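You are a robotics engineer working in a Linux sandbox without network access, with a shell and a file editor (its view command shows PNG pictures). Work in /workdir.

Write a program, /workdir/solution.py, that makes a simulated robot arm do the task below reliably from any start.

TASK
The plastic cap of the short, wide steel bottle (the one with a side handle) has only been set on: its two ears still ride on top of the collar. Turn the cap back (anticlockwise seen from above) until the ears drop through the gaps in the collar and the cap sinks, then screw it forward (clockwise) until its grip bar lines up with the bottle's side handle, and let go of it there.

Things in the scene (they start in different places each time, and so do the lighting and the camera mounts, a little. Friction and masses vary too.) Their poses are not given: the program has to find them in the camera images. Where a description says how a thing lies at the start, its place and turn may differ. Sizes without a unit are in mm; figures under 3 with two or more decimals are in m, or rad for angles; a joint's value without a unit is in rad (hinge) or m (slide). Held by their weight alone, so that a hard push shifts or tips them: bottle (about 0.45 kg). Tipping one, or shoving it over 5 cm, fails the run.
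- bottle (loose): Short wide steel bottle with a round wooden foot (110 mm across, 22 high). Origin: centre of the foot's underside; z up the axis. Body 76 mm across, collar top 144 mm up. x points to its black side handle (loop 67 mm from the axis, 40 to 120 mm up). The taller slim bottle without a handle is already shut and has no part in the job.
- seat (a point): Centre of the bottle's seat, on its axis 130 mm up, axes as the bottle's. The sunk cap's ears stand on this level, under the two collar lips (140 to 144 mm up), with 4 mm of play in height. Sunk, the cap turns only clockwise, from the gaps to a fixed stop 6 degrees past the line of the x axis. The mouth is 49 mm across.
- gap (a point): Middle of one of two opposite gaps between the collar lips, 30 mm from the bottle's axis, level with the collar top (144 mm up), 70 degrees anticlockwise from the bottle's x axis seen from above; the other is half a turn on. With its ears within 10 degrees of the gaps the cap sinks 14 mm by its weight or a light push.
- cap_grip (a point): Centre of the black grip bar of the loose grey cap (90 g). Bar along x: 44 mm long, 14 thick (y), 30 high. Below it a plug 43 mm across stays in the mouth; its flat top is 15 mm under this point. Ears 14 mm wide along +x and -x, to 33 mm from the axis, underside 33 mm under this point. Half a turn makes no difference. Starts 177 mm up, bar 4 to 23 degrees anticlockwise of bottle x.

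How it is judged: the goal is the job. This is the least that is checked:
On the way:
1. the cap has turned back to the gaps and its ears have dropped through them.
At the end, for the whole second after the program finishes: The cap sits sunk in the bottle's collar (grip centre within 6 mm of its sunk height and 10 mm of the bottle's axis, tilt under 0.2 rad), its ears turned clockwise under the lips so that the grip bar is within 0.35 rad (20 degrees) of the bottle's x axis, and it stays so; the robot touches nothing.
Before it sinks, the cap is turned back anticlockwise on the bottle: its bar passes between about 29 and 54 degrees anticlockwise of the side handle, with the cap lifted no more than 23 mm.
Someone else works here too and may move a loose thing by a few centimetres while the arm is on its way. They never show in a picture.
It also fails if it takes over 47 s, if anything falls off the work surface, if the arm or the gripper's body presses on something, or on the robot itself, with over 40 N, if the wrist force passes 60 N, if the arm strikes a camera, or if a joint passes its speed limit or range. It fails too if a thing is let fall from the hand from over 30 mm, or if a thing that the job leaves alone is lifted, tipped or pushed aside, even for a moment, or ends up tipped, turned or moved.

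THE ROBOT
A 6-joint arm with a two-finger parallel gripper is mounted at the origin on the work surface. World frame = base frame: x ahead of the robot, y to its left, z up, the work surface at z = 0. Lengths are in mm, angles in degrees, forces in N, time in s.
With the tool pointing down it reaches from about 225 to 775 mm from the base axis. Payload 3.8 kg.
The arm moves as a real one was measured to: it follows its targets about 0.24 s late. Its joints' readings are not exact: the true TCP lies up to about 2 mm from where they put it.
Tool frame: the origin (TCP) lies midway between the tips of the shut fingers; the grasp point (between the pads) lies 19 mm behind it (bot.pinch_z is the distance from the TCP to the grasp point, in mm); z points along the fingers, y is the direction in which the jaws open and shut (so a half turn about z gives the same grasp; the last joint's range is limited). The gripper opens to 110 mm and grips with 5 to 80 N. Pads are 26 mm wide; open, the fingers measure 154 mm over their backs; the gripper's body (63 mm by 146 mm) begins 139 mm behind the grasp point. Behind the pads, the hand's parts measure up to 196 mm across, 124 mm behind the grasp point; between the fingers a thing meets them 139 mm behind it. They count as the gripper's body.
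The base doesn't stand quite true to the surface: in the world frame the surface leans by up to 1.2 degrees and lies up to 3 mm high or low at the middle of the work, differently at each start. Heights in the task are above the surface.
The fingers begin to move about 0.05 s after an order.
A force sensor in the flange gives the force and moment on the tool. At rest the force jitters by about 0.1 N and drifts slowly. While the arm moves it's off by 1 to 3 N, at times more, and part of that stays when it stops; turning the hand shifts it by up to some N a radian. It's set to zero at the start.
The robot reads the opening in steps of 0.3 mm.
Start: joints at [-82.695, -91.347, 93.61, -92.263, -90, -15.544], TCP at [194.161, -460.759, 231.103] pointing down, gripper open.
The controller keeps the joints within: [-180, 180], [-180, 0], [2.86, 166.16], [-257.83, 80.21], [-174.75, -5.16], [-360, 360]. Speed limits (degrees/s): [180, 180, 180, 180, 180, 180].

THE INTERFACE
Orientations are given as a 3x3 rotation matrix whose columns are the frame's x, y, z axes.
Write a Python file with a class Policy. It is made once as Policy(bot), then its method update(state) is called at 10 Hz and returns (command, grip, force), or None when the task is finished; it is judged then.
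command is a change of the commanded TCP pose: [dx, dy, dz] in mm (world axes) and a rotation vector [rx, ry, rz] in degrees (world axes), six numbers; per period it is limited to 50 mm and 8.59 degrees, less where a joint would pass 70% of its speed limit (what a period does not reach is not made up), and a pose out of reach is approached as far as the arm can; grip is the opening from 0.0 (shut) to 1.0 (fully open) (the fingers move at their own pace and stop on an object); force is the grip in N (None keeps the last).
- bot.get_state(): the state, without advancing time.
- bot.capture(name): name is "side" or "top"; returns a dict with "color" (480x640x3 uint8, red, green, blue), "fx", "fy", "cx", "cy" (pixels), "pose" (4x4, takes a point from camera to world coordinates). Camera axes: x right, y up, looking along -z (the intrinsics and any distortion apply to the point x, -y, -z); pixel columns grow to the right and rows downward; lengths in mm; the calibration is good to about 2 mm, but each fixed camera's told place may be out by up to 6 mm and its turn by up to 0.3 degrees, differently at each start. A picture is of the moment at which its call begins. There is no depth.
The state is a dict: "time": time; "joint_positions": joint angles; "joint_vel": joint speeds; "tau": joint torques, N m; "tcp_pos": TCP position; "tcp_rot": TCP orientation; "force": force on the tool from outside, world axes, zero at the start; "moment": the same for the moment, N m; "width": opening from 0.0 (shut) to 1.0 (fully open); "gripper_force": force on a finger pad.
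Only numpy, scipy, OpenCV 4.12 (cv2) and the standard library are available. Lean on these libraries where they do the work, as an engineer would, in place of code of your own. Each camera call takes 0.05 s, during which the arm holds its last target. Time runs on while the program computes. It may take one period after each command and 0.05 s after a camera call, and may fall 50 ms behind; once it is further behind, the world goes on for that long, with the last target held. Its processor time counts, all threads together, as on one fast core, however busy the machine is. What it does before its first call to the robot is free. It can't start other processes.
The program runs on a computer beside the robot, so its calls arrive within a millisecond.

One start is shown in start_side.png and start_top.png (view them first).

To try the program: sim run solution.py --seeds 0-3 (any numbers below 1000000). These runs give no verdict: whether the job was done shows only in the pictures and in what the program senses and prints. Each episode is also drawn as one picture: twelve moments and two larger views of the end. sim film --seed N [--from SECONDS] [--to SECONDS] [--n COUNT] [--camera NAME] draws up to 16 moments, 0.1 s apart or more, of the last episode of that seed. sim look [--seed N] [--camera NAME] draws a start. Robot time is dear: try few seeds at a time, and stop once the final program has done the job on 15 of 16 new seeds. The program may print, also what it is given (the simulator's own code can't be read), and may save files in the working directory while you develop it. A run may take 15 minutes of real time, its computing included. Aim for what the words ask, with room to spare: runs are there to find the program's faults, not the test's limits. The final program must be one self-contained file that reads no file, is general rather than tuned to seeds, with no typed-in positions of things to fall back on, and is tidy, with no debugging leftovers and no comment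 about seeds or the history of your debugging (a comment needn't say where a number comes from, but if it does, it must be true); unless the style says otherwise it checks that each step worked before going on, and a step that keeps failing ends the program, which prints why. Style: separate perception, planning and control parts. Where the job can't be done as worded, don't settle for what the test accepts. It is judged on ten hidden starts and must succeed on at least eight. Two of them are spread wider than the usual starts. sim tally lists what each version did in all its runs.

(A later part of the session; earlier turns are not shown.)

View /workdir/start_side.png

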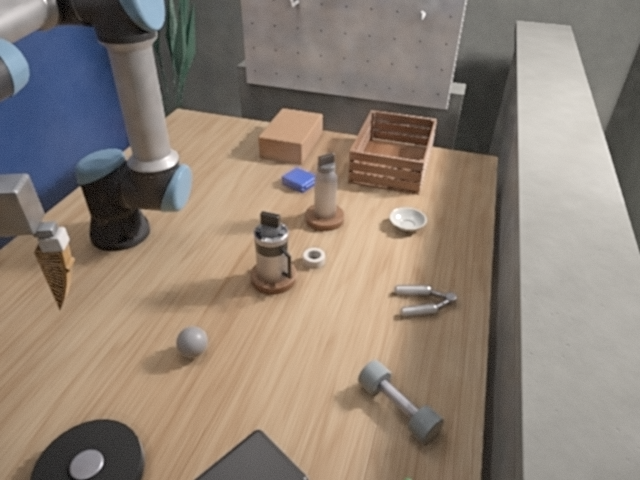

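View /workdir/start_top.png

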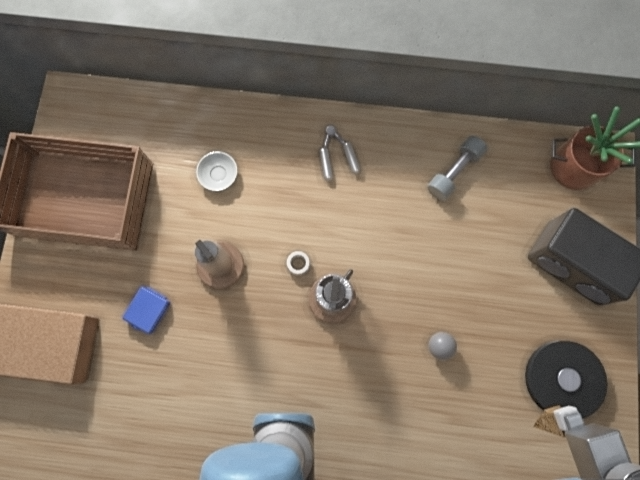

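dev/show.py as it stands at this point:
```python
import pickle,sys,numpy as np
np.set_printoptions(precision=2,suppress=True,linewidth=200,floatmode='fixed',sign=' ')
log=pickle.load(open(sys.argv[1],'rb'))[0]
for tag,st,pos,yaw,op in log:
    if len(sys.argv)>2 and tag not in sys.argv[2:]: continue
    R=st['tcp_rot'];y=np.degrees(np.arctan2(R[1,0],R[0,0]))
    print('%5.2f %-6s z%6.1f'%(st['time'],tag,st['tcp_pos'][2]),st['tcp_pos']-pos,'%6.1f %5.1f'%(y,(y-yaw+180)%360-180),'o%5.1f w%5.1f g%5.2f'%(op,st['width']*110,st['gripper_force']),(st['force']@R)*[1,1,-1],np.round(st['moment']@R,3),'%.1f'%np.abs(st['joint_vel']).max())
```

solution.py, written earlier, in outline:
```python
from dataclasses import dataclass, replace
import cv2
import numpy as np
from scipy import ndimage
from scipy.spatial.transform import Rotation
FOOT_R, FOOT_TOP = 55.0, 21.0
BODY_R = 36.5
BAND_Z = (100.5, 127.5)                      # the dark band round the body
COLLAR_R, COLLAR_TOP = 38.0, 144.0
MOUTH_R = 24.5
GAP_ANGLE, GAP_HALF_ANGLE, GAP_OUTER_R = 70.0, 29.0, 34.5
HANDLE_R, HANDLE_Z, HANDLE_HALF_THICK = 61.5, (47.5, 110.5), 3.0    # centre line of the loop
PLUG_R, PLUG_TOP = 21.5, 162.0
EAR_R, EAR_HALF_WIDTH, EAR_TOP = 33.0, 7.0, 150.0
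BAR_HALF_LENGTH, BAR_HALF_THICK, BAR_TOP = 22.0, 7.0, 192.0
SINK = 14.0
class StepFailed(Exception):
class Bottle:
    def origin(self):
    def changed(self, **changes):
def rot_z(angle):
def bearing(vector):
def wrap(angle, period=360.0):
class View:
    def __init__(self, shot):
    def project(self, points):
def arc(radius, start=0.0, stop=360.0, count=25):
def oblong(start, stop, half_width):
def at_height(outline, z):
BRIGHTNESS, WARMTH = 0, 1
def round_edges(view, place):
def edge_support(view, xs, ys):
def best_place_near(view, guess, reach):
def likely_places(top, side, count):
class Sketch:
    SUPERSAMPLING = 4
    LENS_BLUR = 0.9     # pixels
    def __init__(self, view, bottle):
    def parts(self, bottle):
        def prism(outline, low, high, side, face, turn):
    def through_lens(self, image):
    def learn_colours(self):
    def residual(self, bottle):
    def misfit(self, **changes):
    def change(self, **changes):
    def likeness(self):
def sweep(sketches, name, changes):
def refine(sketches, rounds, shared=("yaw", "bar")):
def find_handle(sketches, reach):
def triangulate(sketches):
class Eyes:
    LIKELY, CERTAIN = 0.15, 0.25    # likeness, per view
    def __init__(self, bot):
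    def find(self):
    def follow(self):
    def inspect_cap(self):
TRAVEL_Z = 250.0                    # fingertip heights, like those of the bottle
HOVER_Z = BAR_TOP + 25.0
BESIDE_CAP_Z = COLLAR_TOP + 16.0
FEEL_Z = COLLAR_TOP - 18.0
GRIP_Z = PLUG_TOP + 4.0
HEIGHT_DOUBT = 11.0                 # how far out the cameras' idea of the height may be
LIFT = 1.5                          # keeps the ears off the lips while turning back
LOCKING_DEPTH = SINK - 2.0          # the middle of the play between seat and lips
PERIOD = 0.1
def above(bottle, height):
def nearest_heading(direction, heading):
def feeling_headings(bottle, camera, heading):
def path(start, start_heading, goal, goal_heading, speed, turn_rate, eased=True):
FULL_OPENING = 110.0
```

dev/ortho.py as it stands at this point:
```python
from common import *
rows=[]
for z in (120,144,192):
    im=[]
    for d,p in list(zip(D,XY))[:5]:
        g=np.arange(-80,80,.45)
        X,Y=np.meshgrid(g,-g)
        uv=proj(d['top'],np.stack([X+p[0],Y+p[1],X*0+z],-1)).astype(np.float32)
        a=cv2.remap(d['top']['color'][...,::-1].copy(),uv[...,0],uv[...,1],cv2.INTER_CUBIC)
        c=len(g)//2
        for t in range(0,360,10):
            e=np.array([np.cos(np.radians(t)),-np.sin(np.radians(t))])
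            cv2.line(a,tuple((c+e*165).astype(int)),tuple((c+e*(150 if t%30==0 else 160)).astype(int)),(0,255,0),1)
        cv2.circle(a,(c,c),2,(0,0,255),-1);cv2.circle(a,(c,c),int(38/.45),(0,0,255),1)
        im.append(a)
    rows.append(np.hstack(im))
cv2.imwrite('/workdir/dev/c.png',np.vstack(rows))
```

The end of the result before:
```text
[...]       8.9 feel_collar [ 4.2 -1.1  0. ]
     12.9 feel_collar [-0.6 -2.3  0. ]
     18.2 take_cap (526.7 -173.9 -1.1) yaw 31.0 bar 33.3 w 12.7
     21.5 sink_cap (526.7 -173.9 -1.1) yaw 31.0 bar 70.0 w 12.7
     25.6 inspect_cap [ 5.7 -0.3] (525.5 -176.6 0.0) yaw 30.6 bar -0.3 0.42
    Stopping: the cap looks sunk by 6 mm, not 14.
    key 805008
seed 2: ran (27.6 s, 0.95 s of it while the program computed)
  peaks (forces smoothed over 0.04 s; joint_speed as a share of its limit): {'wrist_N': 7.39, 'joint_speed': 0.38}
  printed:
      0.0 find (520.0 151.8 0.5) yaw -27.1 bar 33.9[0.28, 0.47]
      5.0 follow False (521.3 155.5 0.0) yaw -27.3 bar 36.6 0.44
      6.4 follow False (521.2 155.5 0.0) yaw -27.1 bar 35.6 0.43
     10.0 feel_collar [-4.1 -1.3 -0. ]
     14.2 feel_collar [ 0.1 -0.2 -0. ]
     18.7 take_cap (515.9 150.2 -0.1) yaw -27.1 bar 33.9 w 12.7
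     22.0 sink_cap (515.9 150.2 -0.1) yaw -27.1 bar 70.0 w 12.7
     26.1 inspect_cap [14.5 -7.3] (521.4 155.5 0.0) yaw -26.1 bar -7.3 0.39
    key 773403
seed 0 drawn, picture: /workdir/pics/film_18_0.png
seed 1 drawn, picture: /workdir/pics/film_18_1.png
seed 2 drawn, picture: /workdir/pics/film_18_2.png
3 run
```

```bash
cd /workdir; cat > dev/insp.py <<'E'
import sys,pickle;sys.path.insert(0,'/workdir')
import solution as S
from solution import *
cv2.setNumThreads(1)
class B:
    def __init__(s,l): s.l=l
    def capture(s,n): return s.l.pop(0)[2]
last=[None];_l=Sketch.likeness
def lk(s): last[0]=s;return _l(s)
Sketch.likeness=lk
im=[]
for f in sys.argv[1:]:
    log,sh=pickle.load(open(f,'rb'));e=Eyes(B(sh));e.find()
    while len(sh)>1:
        e.follow()
    r=e.inspect_cap();k=last[0];print(f,np.round(r,1),round(k.bottle.yaw-e.bottle.yaw,1),round(_l(k),2))
    a=np.zeros((70,150,3),np.uint8)
    for j,x in enumerate((k.patch,k.patch+k.residual(k.bottle).reshape(k.patch.shape)*k.noise)):
        x=x[:70,:75];a[:x.shape[0],75*j:75*j+x.shape[1]]=np.clip(x,0,255)
    im.append(cv2.resize(a[...,::-1],None,fx=4,fy=4,interpolation=cv2.INTER_CUBIC))
while len(im)%3: im.append(im[0]*0)
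cv2.imwrite('/workdir/dev/c.png',np.vstack([np.hstack(im[i:i+3]) for i in range(0,len(im),3)]))
E
python3 dev/insp.py dev/r_*.pk; python3 dev/show.py dev/r_775137.pk | cut -c1-130| tail -n 115
```

View /workdir/dev/c.png

View /workdir/pics/film_18_1.png

```text
dev/r_773403.pk [14.5 -7.3] 1.0 0.39
dev/r_775137.pk [15.  -8.8] -0.6 0.55
dev/r_805008.pk [ 5.7 -0.3] -0.4 0.42
15.16        z 127.3 [-0.02  0.11  0.00] -167.9  -0.0 o110.0 w106.4 g 0.00 [13.10 -3.83  0.11] [ 0.13  0.46  0.12] 0.1
15.26        z 127.3 [-0.04  0.17 -0.00] -167.9  -0.0 o110.0 w109.6 g 0.00 [13.20 -3.91  0.21] [ 0.12  0.44  0.12] 0.1
15.36 take_c z 127.4 [-0.03  0.11 -1.57] -167.9   0.0 o110.0 w109.9 g 0.00 [13.02 -4.12 -0.03] [ 0.13  0.45  0.11] 0.3
15.46 take_c z 127.9 [-0.06  0.05 -5.31] -167.9   0.1 o110.0 w109.9 g 0.00 [12.78 -3.51  0.06] [ 0.13  0.44  0.11] 1.7
15.56 take_c z 129.9 [-0.06  0.02 -9.57] -168.0   0.2 o110.0 w109.9 g 0.00 [12.90 -4.60 -0.52] [ 0.13  0.43  0.12] 4.1
15.66 take_c z 133.7 [ -0.04   0.00 -13.18] -168.1   0.3 o110.0 w109.9 g 0.00 [11.54 -4.28 -1.29] [ 0.12  0.40  0.10] 6.6
15.76 take_c z 139.2 [  0.00   0.00 -15.53] -168.2   0.4 o110.0 w109.9 g 0.00 [11.65 -3.67 -0.85] [ 0.10  0.42  0.11] 8.7
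15.86 take_c z 145.8 [  0.05   0.01 -16.34] -168.4   0.4 o110.0 w109.9 g 0.00 [12.29 -3.24 -0.80] [ 0.11  0.43  0.11] 9.8
15.96 take_c z 152.9 [  0.10   0.02 -15.49] -168.6   0.4 o110.0 w109.9 g 0.00 [12.29 -3.44 -0.59] [ 0.12  0.43  0.11] 10.0
16.06 take_c z 159.8 [  0.13   0.02 -12.93] -168.8   0.3 o110.0 w109.9 g 0.00 [12.01 -4.17 -0.18] [ 0.10  0.43  0.10] 9.2
16.16 take_c z 165.7 [ 0.14  0.03 -8.63] -168.9   0.2 o110.0 w109.9 g 0.00 [12.58 -3.79 -0.18] [ 0.12  0.44  0.10] 7.2
16.26 take_c z 169.9 [ 0.13  0.02 -4.40] -169.0   0.1 o110.0 w109.9 g 0.00 [12.66 -3.99 -0.05] [ 0.12  0.45  0.10] 4.6
16.36 take_c z 172.3 [ 0.09  0.02 -2.02] -169.1   0.1 o110.0 w109.9 g 0.00 [12.77 -4.16 -0.07] [ 0.11  0.43  0.10] 2.3
16.46 take_c z 173.4 [ 0.05  0.01 -0.90] -169.1   0.0 o110.0 w109.9 g 0.00 [12.54 -3.99 -0.17] [ 0.13  0.42  0.11] 1.1
16.56 take_c z 173.9 [ 0.02  0.00 -0.39] -169.1   0.0 o 40.0 w100.9 g 0.00 [12.38 -3.80 -0.56] [ 0.12  0.42  0.10] 0.4
16.66 take_c z 174.2 [ 0.02  0.01 -0.16] -169.1   0.0 o 40.0 w 64.9 g 0.00 [12.42 -3.55 -0.45] [ 0.12  0.43  0.10] 0.4
16.76 take_c z 174.2 [ 0.01 -0.00 -0.07] -169.1   0.0 o 40.0 w 43.2 g 0.00 [12.48 -3.32 -0.60] [ 0.11  0.42  0.09] 0.1
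16.86 take_c z 174.3 [ 0.00 -0.00 -0.03] -169.1   0.0 o 40.0 w 40.2 g 0.00 [12.36 -3.59 -0.60] [ 0.11  0.42  0.10] 0.1
16.96 take_c z 174.3 [ 0.00  0.00 -0.01] -169.1   0.0 o 28.0 w 33.4 g 0.00 [12.43 -3.61 -0.67] [ 0.11  0.41  0.10] 0.0
17.06 take_c z 174.3 [-0.00  0.00 -0.00] -169.1   0.0 o 28.0 w 28.6 g 0.00 [12.31 -3.49 -0.51] [ 0.11  0.43  0.11] 0.0
17.16 take_c z 174.3 [ 0.01  0.01  1.16] -169.1   0.0 o 28.0 w 28.1 g 0.00 [12.51 -3.56 -0.44] [ 0.12  0.42  0.11] 0.2
17.26 take_c z 173.9 [ 0.02 -0.00  1.97] -169.1  -0.0 o 28.0 w 28.1 g 0.00 [12.50 -3.82 -0.47] [ 0.14  0.42  0.10] 1.0
17.36 take_c z 173.1 [ 0.01  0.01  2.37] -169.1   0.0 o 28.0 w 28.1 g 0.00 [12.83 -4.16 -0.52] [ 0.12  0.42  0.11] 1.2
17.46 take_c z 172.1 [ 0.00  0.00  2.55] -169.1  -0.0 o 28.0 w 28.1 g 0.00 [12.91 -4.20 -0.53] [ 0.14  0.44  0.11] 1.5
17.56 take_c z 171.0 [ 0.01  0.01  2.63] -169.1  -0.0 o 28.0 w 28.1 g 0.00 [13.12 -3.86 -1.16] [ 0.13  0.43  0.12] 1.6
17.66 take_c z 169.8 [ 0.00 -0.00  2.67] -169.1  -0.0 o 28.0 w 28.1 g 0.00 [13.17 -3.50 -0.46] [ 0.13  0.45  0.11] 1.6
17.76 take_c z 168.7 [ 0.00 -0.00  2.68] -169.1  -0.0 o 28.0 w 28.1 g 0.00 [13.12 -3.32 -0.19] [ 0.11  0.44  0.10] 1.7
17.86 take_c z 167.5 [ 0.01 -0.00  2.69] -169.1  -0.0 o 28.0 w 28.1 g 0.00 [12.43 -3.09 -0.37] [ 0.09  0.44  0.11] 1.7
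17.96 take_c z 166.3 [ 0.00 -0.00  2.70] -169.1  -0.0 o 28.0 w 28.1 g 0.00 [12.53 -3.39  0.43] [ 0.14  0.42  0.10] 1.7
18.06 take_c z 165.3 [ 0.08  0.05  2.84] -169.1   0.0 o 28.0 w 28.1 g 2.58 [13.20 -3.39  5.29] [ 0.02  0.75  0.11] 1.8
18.16 take_c z 164.8 [ 0.25  0.10 -3.42] -169.1   0.0 o 28.0 w 28.1 g 5.40 [14.83 -3.33 10.74] [ 0.00  1.30  0.10] 0.1
18.26 take_c z 165.6 [ 0.12  0.06 -3.13] -169.1   0.0 o 28.0 w 28.1 g 0.64 [13.01 -3.85  1.27] [ 0.08  0.51  0.10] 2.5
18.36 take_c z 166.8 [ 0.01  0.01 -2.41] -169.1  -0.0 o 28.0 w 28.1 g 0.00 [12.63 -4.15  0.39] [ 0.14  0.44  0.10] 2.0
18.46 take_c z 168.0 [ 0.02  0.01 -1.26] -169.1  -0.0 o 28.0 w 28.1 g 0.00 [12.61 -4.06  0.21] [ 0.14  0.42  0.11] 1.3
18.56 take_c z 168.7 [ 0.02  0.00 -0.58] -169.1  -0.0 o 28.0 w 28.1 g 0.00 [12.90 -3.81  0.46] [ 0.11  0.43  0.09] 0.6
18.66 take_c z 169.0 [ 0.03  0.00 -0.26] -169.1  -0.0 o 28.0 w 28.1 g 0.00 [12.36 -3.76 -0.45] [ 0.12  0.44  0.09] 0.4
18.76 take_c z 169.1 [ 0.00  0.00 -0.11] -169.1  -0.0 o 28.0 w 28.1 g 0.00 [12.73 -3.62 -0.18] [ 0.13  0.44  0.11] 0.2
18.86 take_c z 169.2 [ 0.00  0.00 -0.05] -169.1  -0.0 o 24.0 w 25.4 g 0.00 [12.57 -3.55 -0.17] [ 0.12  0.42  0.11] 0.1
18.96 take_c z 169.2 [-0.00  0.00 -0.02] -169.1  -0.0 o 20.0 w 21.7 g 0.00 [12.58 -3.91 -0.14] [ 0.13  0.42  0.11] 0.1
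19.06 take_c z 169.2 [ 0.00 -0.00 -0.01] -169.1  -0.0 o 16.0 w 17.7 g 0.00 [12.69 -3.92 -0.07] [ 0.12  0.42  0.11] 0.1
19.16 take_c z 169.3 [ 0.00 -0.01 -0.00] -169.1  -0.0 o 12.0 w 13.8 g 3.57 [12.75 -4.10 -0.52] [ 0.14  0.42  0.10] 0.3
19.26 take_c z 169.2 [-0.00  0.01 -0.01] -169.1  -0.0 o  0.0 w 12.7 g19.99 [12.56 -3.64 -0.50] [ 0.11  0.42  0.10] 0.1
19.36 take_c z 169.2 [-0.00  0.01 -0.01] -169.1  -0.0 o  0.0 w 12.7 g19.99 [12.77 -3.70 -0.72] [ 0.11  0.41  0.11] 0.1
19.46 sink_c z 169.3 [-0.01  0.01 -0.75] -169.1  -0.0 o  0.0 w 12.7 g19.99 [12.50 -3.66 -0.60] [ 0.10  0.38  0.10] 0.1
19.56 sink_c z 169.4 [-0.06 -0.00 -1.31] -169.1  -0.0 o  0.0 w 12.7 g19.99 [12.12 -3.75 -1.01] [ 0.12  0.41  0.10] 0.5
19.66 sink_c z 169.9 [-0.06 -0.00 -0.85] -169.1  -0.0 o  0.0 w 12.7 g19.99 [12.48 -3.03 -0.79] [ 0.10  0.41  0.11] 0.6
19.76 sink_c z 170.3 [-0.04 -0.00 -0.45] -169.1  -0.9 o  0.0 w 12.7 g19.99 [12.47 -3.59 -0.97] [ 0.12  0.41  0.11] 1.1
19.86 sink_c z 170.5 [-0.05  0.00 -0.25] -168.8  -2.9 o  0.0 w 12.7 g19.99 [12.79 -3.87 -1.20] [ 0.12  0.43  0.12] 6.9
19.96 sink_c z 170.6 [-0.05 -0.01 -0.16] -167.6  -5.3 o  0.0 w 12.7 g19.99 [12.93 -3.69 -0.56] [ 0.10  0.42  0.10] 16.2
20.06 sink_c z 170.6 [-0.05 -0.01 -0.12] -165.5  -7.3 o  0.0 w 12.7 g19.99 [12.85 -3.42 -1.82] [ 0.11  0.44  0.12] 26.0
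20.16 sink_c z 170.6 [-0.05 -0.01 -0.10] -162.5  -8.6 o  0.0 w 12.7 g19.99 [13.77 -4.28 -0.97] [ 0.10  0.45  0.11] 33.8
20.26 sink_c z 170.7 [-0.05 -0.01 -0.09] -158.8  -9.1 o  0.0 w 12.7 g19.99 [13.95 -3.15 -1.03] [ 0.09  0.48  0.13] 38.3
20.36 sink_c z 170.7 [-0.05 -0.01 -0.09] -154.9  -8.6 o  0.0 w 12.7 g19.99 [15.74 -2.66 -1.73] [ 0.09  0.51  0.14] 39.1
20.46 sink_c z 170.7 [-0.06  0.00 -0.09] -151.0  -7.2 o  0.0 w 12.7 g19.99 [15.45 -1.69 -1.37] [ 0.05  0.53  0.13] 35.7
20.56 sink_c z 170.7 [-0.05 -0.00 -0.08] -147.8  -4.9 o  0.0 w 12.7 g19.99 [15.43 -1.67 -1.32] [ 0.05  0.52  0.14] 28.2
20.66 sink_c z 170.7 [-0.05 -0.00 -0.08] -145.5  -2.5 o  0.0 w 12.7 g19.99 [15.76 -1.82 -1.74] [ 0.05  0.53  0.13] 18.0
20.76 sink_c z 170.7 [-0.05 -0.01 -0.08] -144.1  -1.2 o  0.0 w 12.7 g19.99 [16.39 -1.01 -1.26] [ 0.03  0.54  0.15] 9.3
20.86 sink_c z 170.7 [-0.05  0.00 -0.08] -143.5  -0.5 o  0.0 w 12.7 g19.99 [16.46 -1.40 -0.78] [ 0.02  0.56  0.15] 4.3
20.96 sink_c z 170.7 [-0.05  0.00 -0.08] -143.2  -0.2 o  0.0 w 12.7 g19.99 [16.32 -1.09 -1.16] [ 0.02  0.55  0.16] 1.9
21.06 sink_c z 170.6 [-0.04 -0.01  1.01] -143.0  -0.1 o  0.0 w 12.7 g19.99 [16.63 -1.04 -1.06] [ 0.03  0.55  0.15] 1.0
21.16 sink_c z 170.3 [-0.04 -0.00  1.77] -143.0  -0.0 o  0.0 w 12.7 g19.99 [16.34 -1.10 -0.96] [ 0.02  0.55  0.16] 0.8
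21.26 sink_c z 169.5 [-0.04  0.00  2.15] -142.9  -0.0 o  0.0 w 12.7 g19.99 [16.12 -1.23 -0.60] [ 0.02  0.56  0.16] 1.2
21.36 sink_c z 168.6 [-0.05  0.00  2.32] -142.9  -0.0 o  0.0 w 12.7 g19.99 [16.28 -0.73 -0.17] [ 0.02  0.56  0.16] 1.5
21.46 sink_c z 167.5 [-0.05  0.00  2.40] -142.9  -0.0 o  0.0 w 12.7 g19.99 [16.09 -0.38 -1.24] [ 0.01  0.53  0.14] 1.5
21.56 sink_c z 166.4 [-0.05 -0.01  2.44] -142.9  -0.0 o  0.0 w 12.7 g19.99 [16.16 -0.75 -1.51] [ 0.03  0.55  0.14] 1.6
21.66 sink_c z 165.3 [-0.05 -0.00  2.46] -142.9  -0.0 o  0.0 w 12.7 g19.99 [16.04 -0.58 -1.49] [ 0.03  0.56  0.15] 1.6
21.76 sink_c z 164.2 [-0.05  0.00  2.46] -142.9  -0.0 o  0.0 w 12.7 g19.99 [15.63 -0.60 -0.65] [ 0.03  0.53  0.15] 1.6
21.86 sink_c z 163.1 [-0.05 -0.01  2.46] -142.9  -0.0 o  0.0 w 12.7 g19.99 [16.21 -1.43 -0.49] [ 0.04  0.55  0.16] 1.6
21.96 sink_c z 162.0 [-0.05 -0.00  2.46] -142.9  -0.0 o  0.0 w 12.7 g19.99 [15.84 -0.62 -0.82] [ 0.01  0.56  0.14] 1.6
22.06 sink_c z 160.8 [-0.05 -0.01  2.46] -142.9  -0.0 o  0.0 w 12.7 g19.99 [16.37 -0.86 -0.51] [ 0.02  0.56  0.15] 1.6
22.16 sink_c z 159.7 [-0.05  0.00  2.46] -142.9  -0.0 o  0.0 w 12.7 g19.99 [16.45 -0.72 -1.13] [ 0.03  0.55  0.14] 1.6
22.26 sink_c z 158.6 [-0.05 -0.01  1.36] -142.9  -0.0 o  0.0 w 12.7 g19.99 [16.50 -0.77 -0.79] [ 0.02  0.57  0.15] 1.4
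22.36 sink_c z 157.8 [-0.07 -0.00  0.60] -142.9  -0.0 o  0.0 w 12.7 g19.99 [16.06 -0.50 -0.69] [ 0.02  0.54  0.16] 0.8
22.46 sink_c z 157.5 [-0.06 -0.00  0.23] -142.9  -0.0 o  0.0 w 12.7 g19.99 [15.89 -0.67 -0.83] [ 0.03  0.55  0.14] 0.3
22.56        z 157.3 [-0.06 -0.01  0.04] -142.9   0.4 o  0.0 w 12.7 g19.99 [16.15 -1.16 -0.80] [ 0.04  0.54  0.15] 0.5
22.66        z 157.2 [-0.06 -0.00 -0.03] -143.1   1.6 o  0.0 w 12.7 g19.99 [16.39 -0.98 -0.77] [ 0.03  0.55  0.15] 3.6
22.76        z 157.2 [-0.06  0.00 -0.07] -143.7   3.1 o  0.0 w 12.7 g19.99 [16.27 -0.82 -0.46] [ 0.03  0.54  0.13] 9.1
22.86        z 157.2 [-0.06  0.00 -0.08] -145.0   4.6 o  0.0 w 12.7 g19.99 [15.22 -1.12 -0.97] [ 0.03  0.54  0.14] 15.7
22.96        z 157.2 [-0.06  0.00 -0.08] -146.9   6.1 o  0.0 w 12.7 g19.99 [16.32 -1.06 -1.16] [ 0.06  0.53  0.13] 22.2
23.06        z 157.2 [-0.06  0.00 -0.08] -149.4   7.4 o  0.0 w 12.7 g19.99 [16.38 -2.00 -0.07] [ 0.07  0.53  0.13] 28.4
23.16        z 157.2 [-0.05  0.00 -0.08] -152.6   8.5 o  0.0 w 12.7 g19.99 [15.45 -1.24 -0.85] [ 0.06  0.51  0.13] 33.9
23.26        z 157.2 [-0.06  0.00 -0.09] -156.2   9.4 o  0.0 w 12.7 g19.99 [14.98 -2.24 -0.39] [ 0.06  0.50  0.14] 38.5
23.36        z 157.2 [-0.06  0.00 -0.09] -160.3  10.2 o  0.0 w 12.7 g19.99 [13.82 -2.71 -0.88] [ 0.10  0.49  0.12] 42.4
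23.46        z 157.2 [-0.06  0.00 -0.09] -164.7  10.7 o  0.0 w 12.7 g19.99 [13.29 -3.49 -0.30] [ 0.10  0.43  0.12] 45.3
23.56        z 157.2 [-0.05 -0.01 -0.08] -169.4  11.0 o  0.0 w 12.7 g19.99 [11.36 -3.74 -0.98] [ 0.12  0.41  0.10] 47.3
23.66        z 157.2 [-0.05 -0.01 -0.08] -174.2  11.1 o  0.0 w 12.7 g19.99 [12.54 -4.25 -1.39] [ 0.15  0.38  0.11] 48.4
23.76        z 157.2 [-0.06  0.00 -0.09] -179.1  11.1 o  0.0 w 12.7 g19.99 [10.96 -3.58 -0.23] [ 0.14  0.36  0.09] 48.6
23.86        z 157.2 [-0.05 -0.01 -0.09]  176.0  10.8 o  0.0 w 12.7 g19.99 [ 9.57 -4.12 -0.74] [ 0.15  0.34  0.07] 48.1
23.96        z 157.2 [-0.06  0.00 -0.09]  171.2  10.3 o  0.0 w 12.7 g19.99 [ 7.98 -4.41 -1.22] [ 0.12  0.32  0.08] 46.5
24.06        z 157.2 [-0.05 -0.01 -0.08]  166.7   9.6 o  0.0 w 12.7 g19.99 [ 8.91 -4.40 -1.88] [ 0.15  0.28  0.07] 44.0
24.16        z 157.2 [-0.06  0.00 -0.09]  162.4   8.7 o  0.0 w 12.7 g19.99 [ 7.74 -4.30 -0.17] [ 0.15  0.25  0.06] 40.6
24.26        z 157.2 [-0.05 -0.01 -0.09]  158.5   7.5 o  0.0 w 12.7 g19.99 [ 6.05 -3.98 -0.81] [ 0.14  0.23  0.04] 36.4
24.36        z 157.2 [-0.05 -0.01 -0.08]  155.1   6.2 o  0.0 w 12.7 g19.99 [ 6.76 -4.35 -0.50] [ 0.13  0.20  0.05] 31.2
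24.46        z 157.2 [-0.06  0.00 -0.09]  152.2   4.7 o  0.0 w 12.7 g19.99 [ 6.46 -4.83 -1.04] [ 0.14  0.21  0.06] 25.1
24.56        z 157.2 [-0.05 -0.01 -0.09]  150.1   3.0 o  0.0 w 12.7 g19.99 [ 5.77 -3.61 -0.07] [ 0.12  0.19  0.05] 18.0
24.66        z 157.2 [-0.05 -0.01 -0.08]  148.6   1.5 o  0.0 w 12.7 g19.99 [ 5.82 -3.56 -0.44] [ 0.11  0.19  0.06] 11.0
24.76        z 157.2 [-0.05 -0.01 -0.08]  147.8   0.7 o  0.0 w 12.7 g19.99 [ 5.96 -4.14 -1.09] [ 0.13  0.20  0.05] 5.6
24.86        z 157.2 [-0.05 -0.01 -0.09]  147.4   0.3 o  0.0 w 12.7 g19.99 [ 5.00 -3.61 -0.86] [ 0.12  0.17  0.04] 2.6
24.96        z 157.2 [-0.05 -0.01  0.24]  147.2   0.1 o  0.0 w 12.7 g19.99 [ 5.49 -3.90 -0.90] [ 0.12  0.18  0.03] 1.2
25.06        z 157.0 [-0.04  0.00  0.75]  147.1   0.1 o  0.0 w 12.7 g19.99 [ 4.91 -3.95 -0.77] [ 0.14  0.18  0.03] 0.5
25.16        z 156.7 [-0.04 -0.00  0.78]  147.1   0.0 o  0.0 w 12.7 g19.99 [ 4.87 -4.06 -0.85] [ 0.12  0.18  0.04] 0.6
25.26        z 156.4 [-0.05 -0.01  0.41]  147.1   0.0 o  0.0 w 12.7 g19.99 [ 4.93 -4.05 -1.06] [ 0.12  0.17  0.04] 0.4
25.36        z 156.1 [-0.02 -0.01  0.19]  147.1   0.0 o 36.0 w 22.5 g 0.00 [ 5.10 -3.73 -0.19] [ 0.13  0.17  0.04] 0.3
25.46        z 156.1 [ 0.00 -0.00  0.10]  147.1   0.0 o 36.0 w 34.4 g 0.00 [ 5.30 -3.89 -0.22] [ 0.12  0.18  0.03] 0.1
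25.56        z 156.1 [-0.02  0.00 -2.98]  147.1   0.0 o 36.0 w 35.7 g 0.00 [ 5.14 -3.77 -0.39] [ 0.12  0.18  0.02] 0.6
25.66        z 157.2 [ -0.07  -0.01 -10.04]  147.1  -0.0 o 36.0 w 36.0 g 0.00 [ 5.31 -3.57 -0.65] [ 0.12  0.16  0.03] 3.4
25.76        z 160.9 [ -0.08  -0.02 -17.83]  147.1  -0.0 o 36.0 w 36.0 g 0.00 [ 5.22 -3.52  0.28] [ 0.12  0.18  0.04] 7.9
25.86        z 168.0 [ -0.01  -0.00 -23.96]  147.1  -0.0 o 36.0 w 36.0 g 0.00 [ 5.00 -3.57 -0.68] [ 0.12  0.19  0.04] 12.3
25.96        z 178.0 [  0.12   0.01 -27.25]  147.1  -0.0 o 36.0 w 36.0 g 0.00 [ 4.57 -4.13  0.03] [ 0.12  0.17  0.04] 15.6
26.06        z 189.6 [  0.25   0.03 -27.13]  147.1  -0.0 o 36.0 w 36.0 g 0.00 [ 5.22 -4.91  0.11] [ 0.12  0.16  0.04] 17.1
26.16        z 201.5 [  0.34   0.05 -23.38]  147.1  -0.0 o 36.0 w 36.0 g 0.00 [ 3.37 -4.32 -1.53] [ 0.13  0.16  0.02] 16.3
26.26        z 212.1 [  0.36   0.06 -15.87]  147.1  -0.0 o 36.0 w 36.0 g 0.00 [ 4.92 -4.06 -0.04] [ 0.12  0.17  0.04] 13.2
26.36        z 219.9 [ 0.31  0.05 -8.15]  147.1  -0.0 o 36.0 w 36.0 g 0.00 [ 4.45 -4.73  0.09] [ 0.14  0.16  0.02] 8.5
26.46        z 224.2 [ 0.20  0.03 -3.76]  147.1  -0.0 o 36.0 w 36.0 g 0.00 [ 4.78 -3.96  0.03] [ 0.13  0.17  0.03] 4.5
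26.56        z 226.3 [ 0.10  0.02 -1.67]  147.1  -0.0 o 36.0 w 36.0 g 0.00 [ 5.04 -3.52 -0.28] [ 0.13  0.16  0.03] 2.1
```

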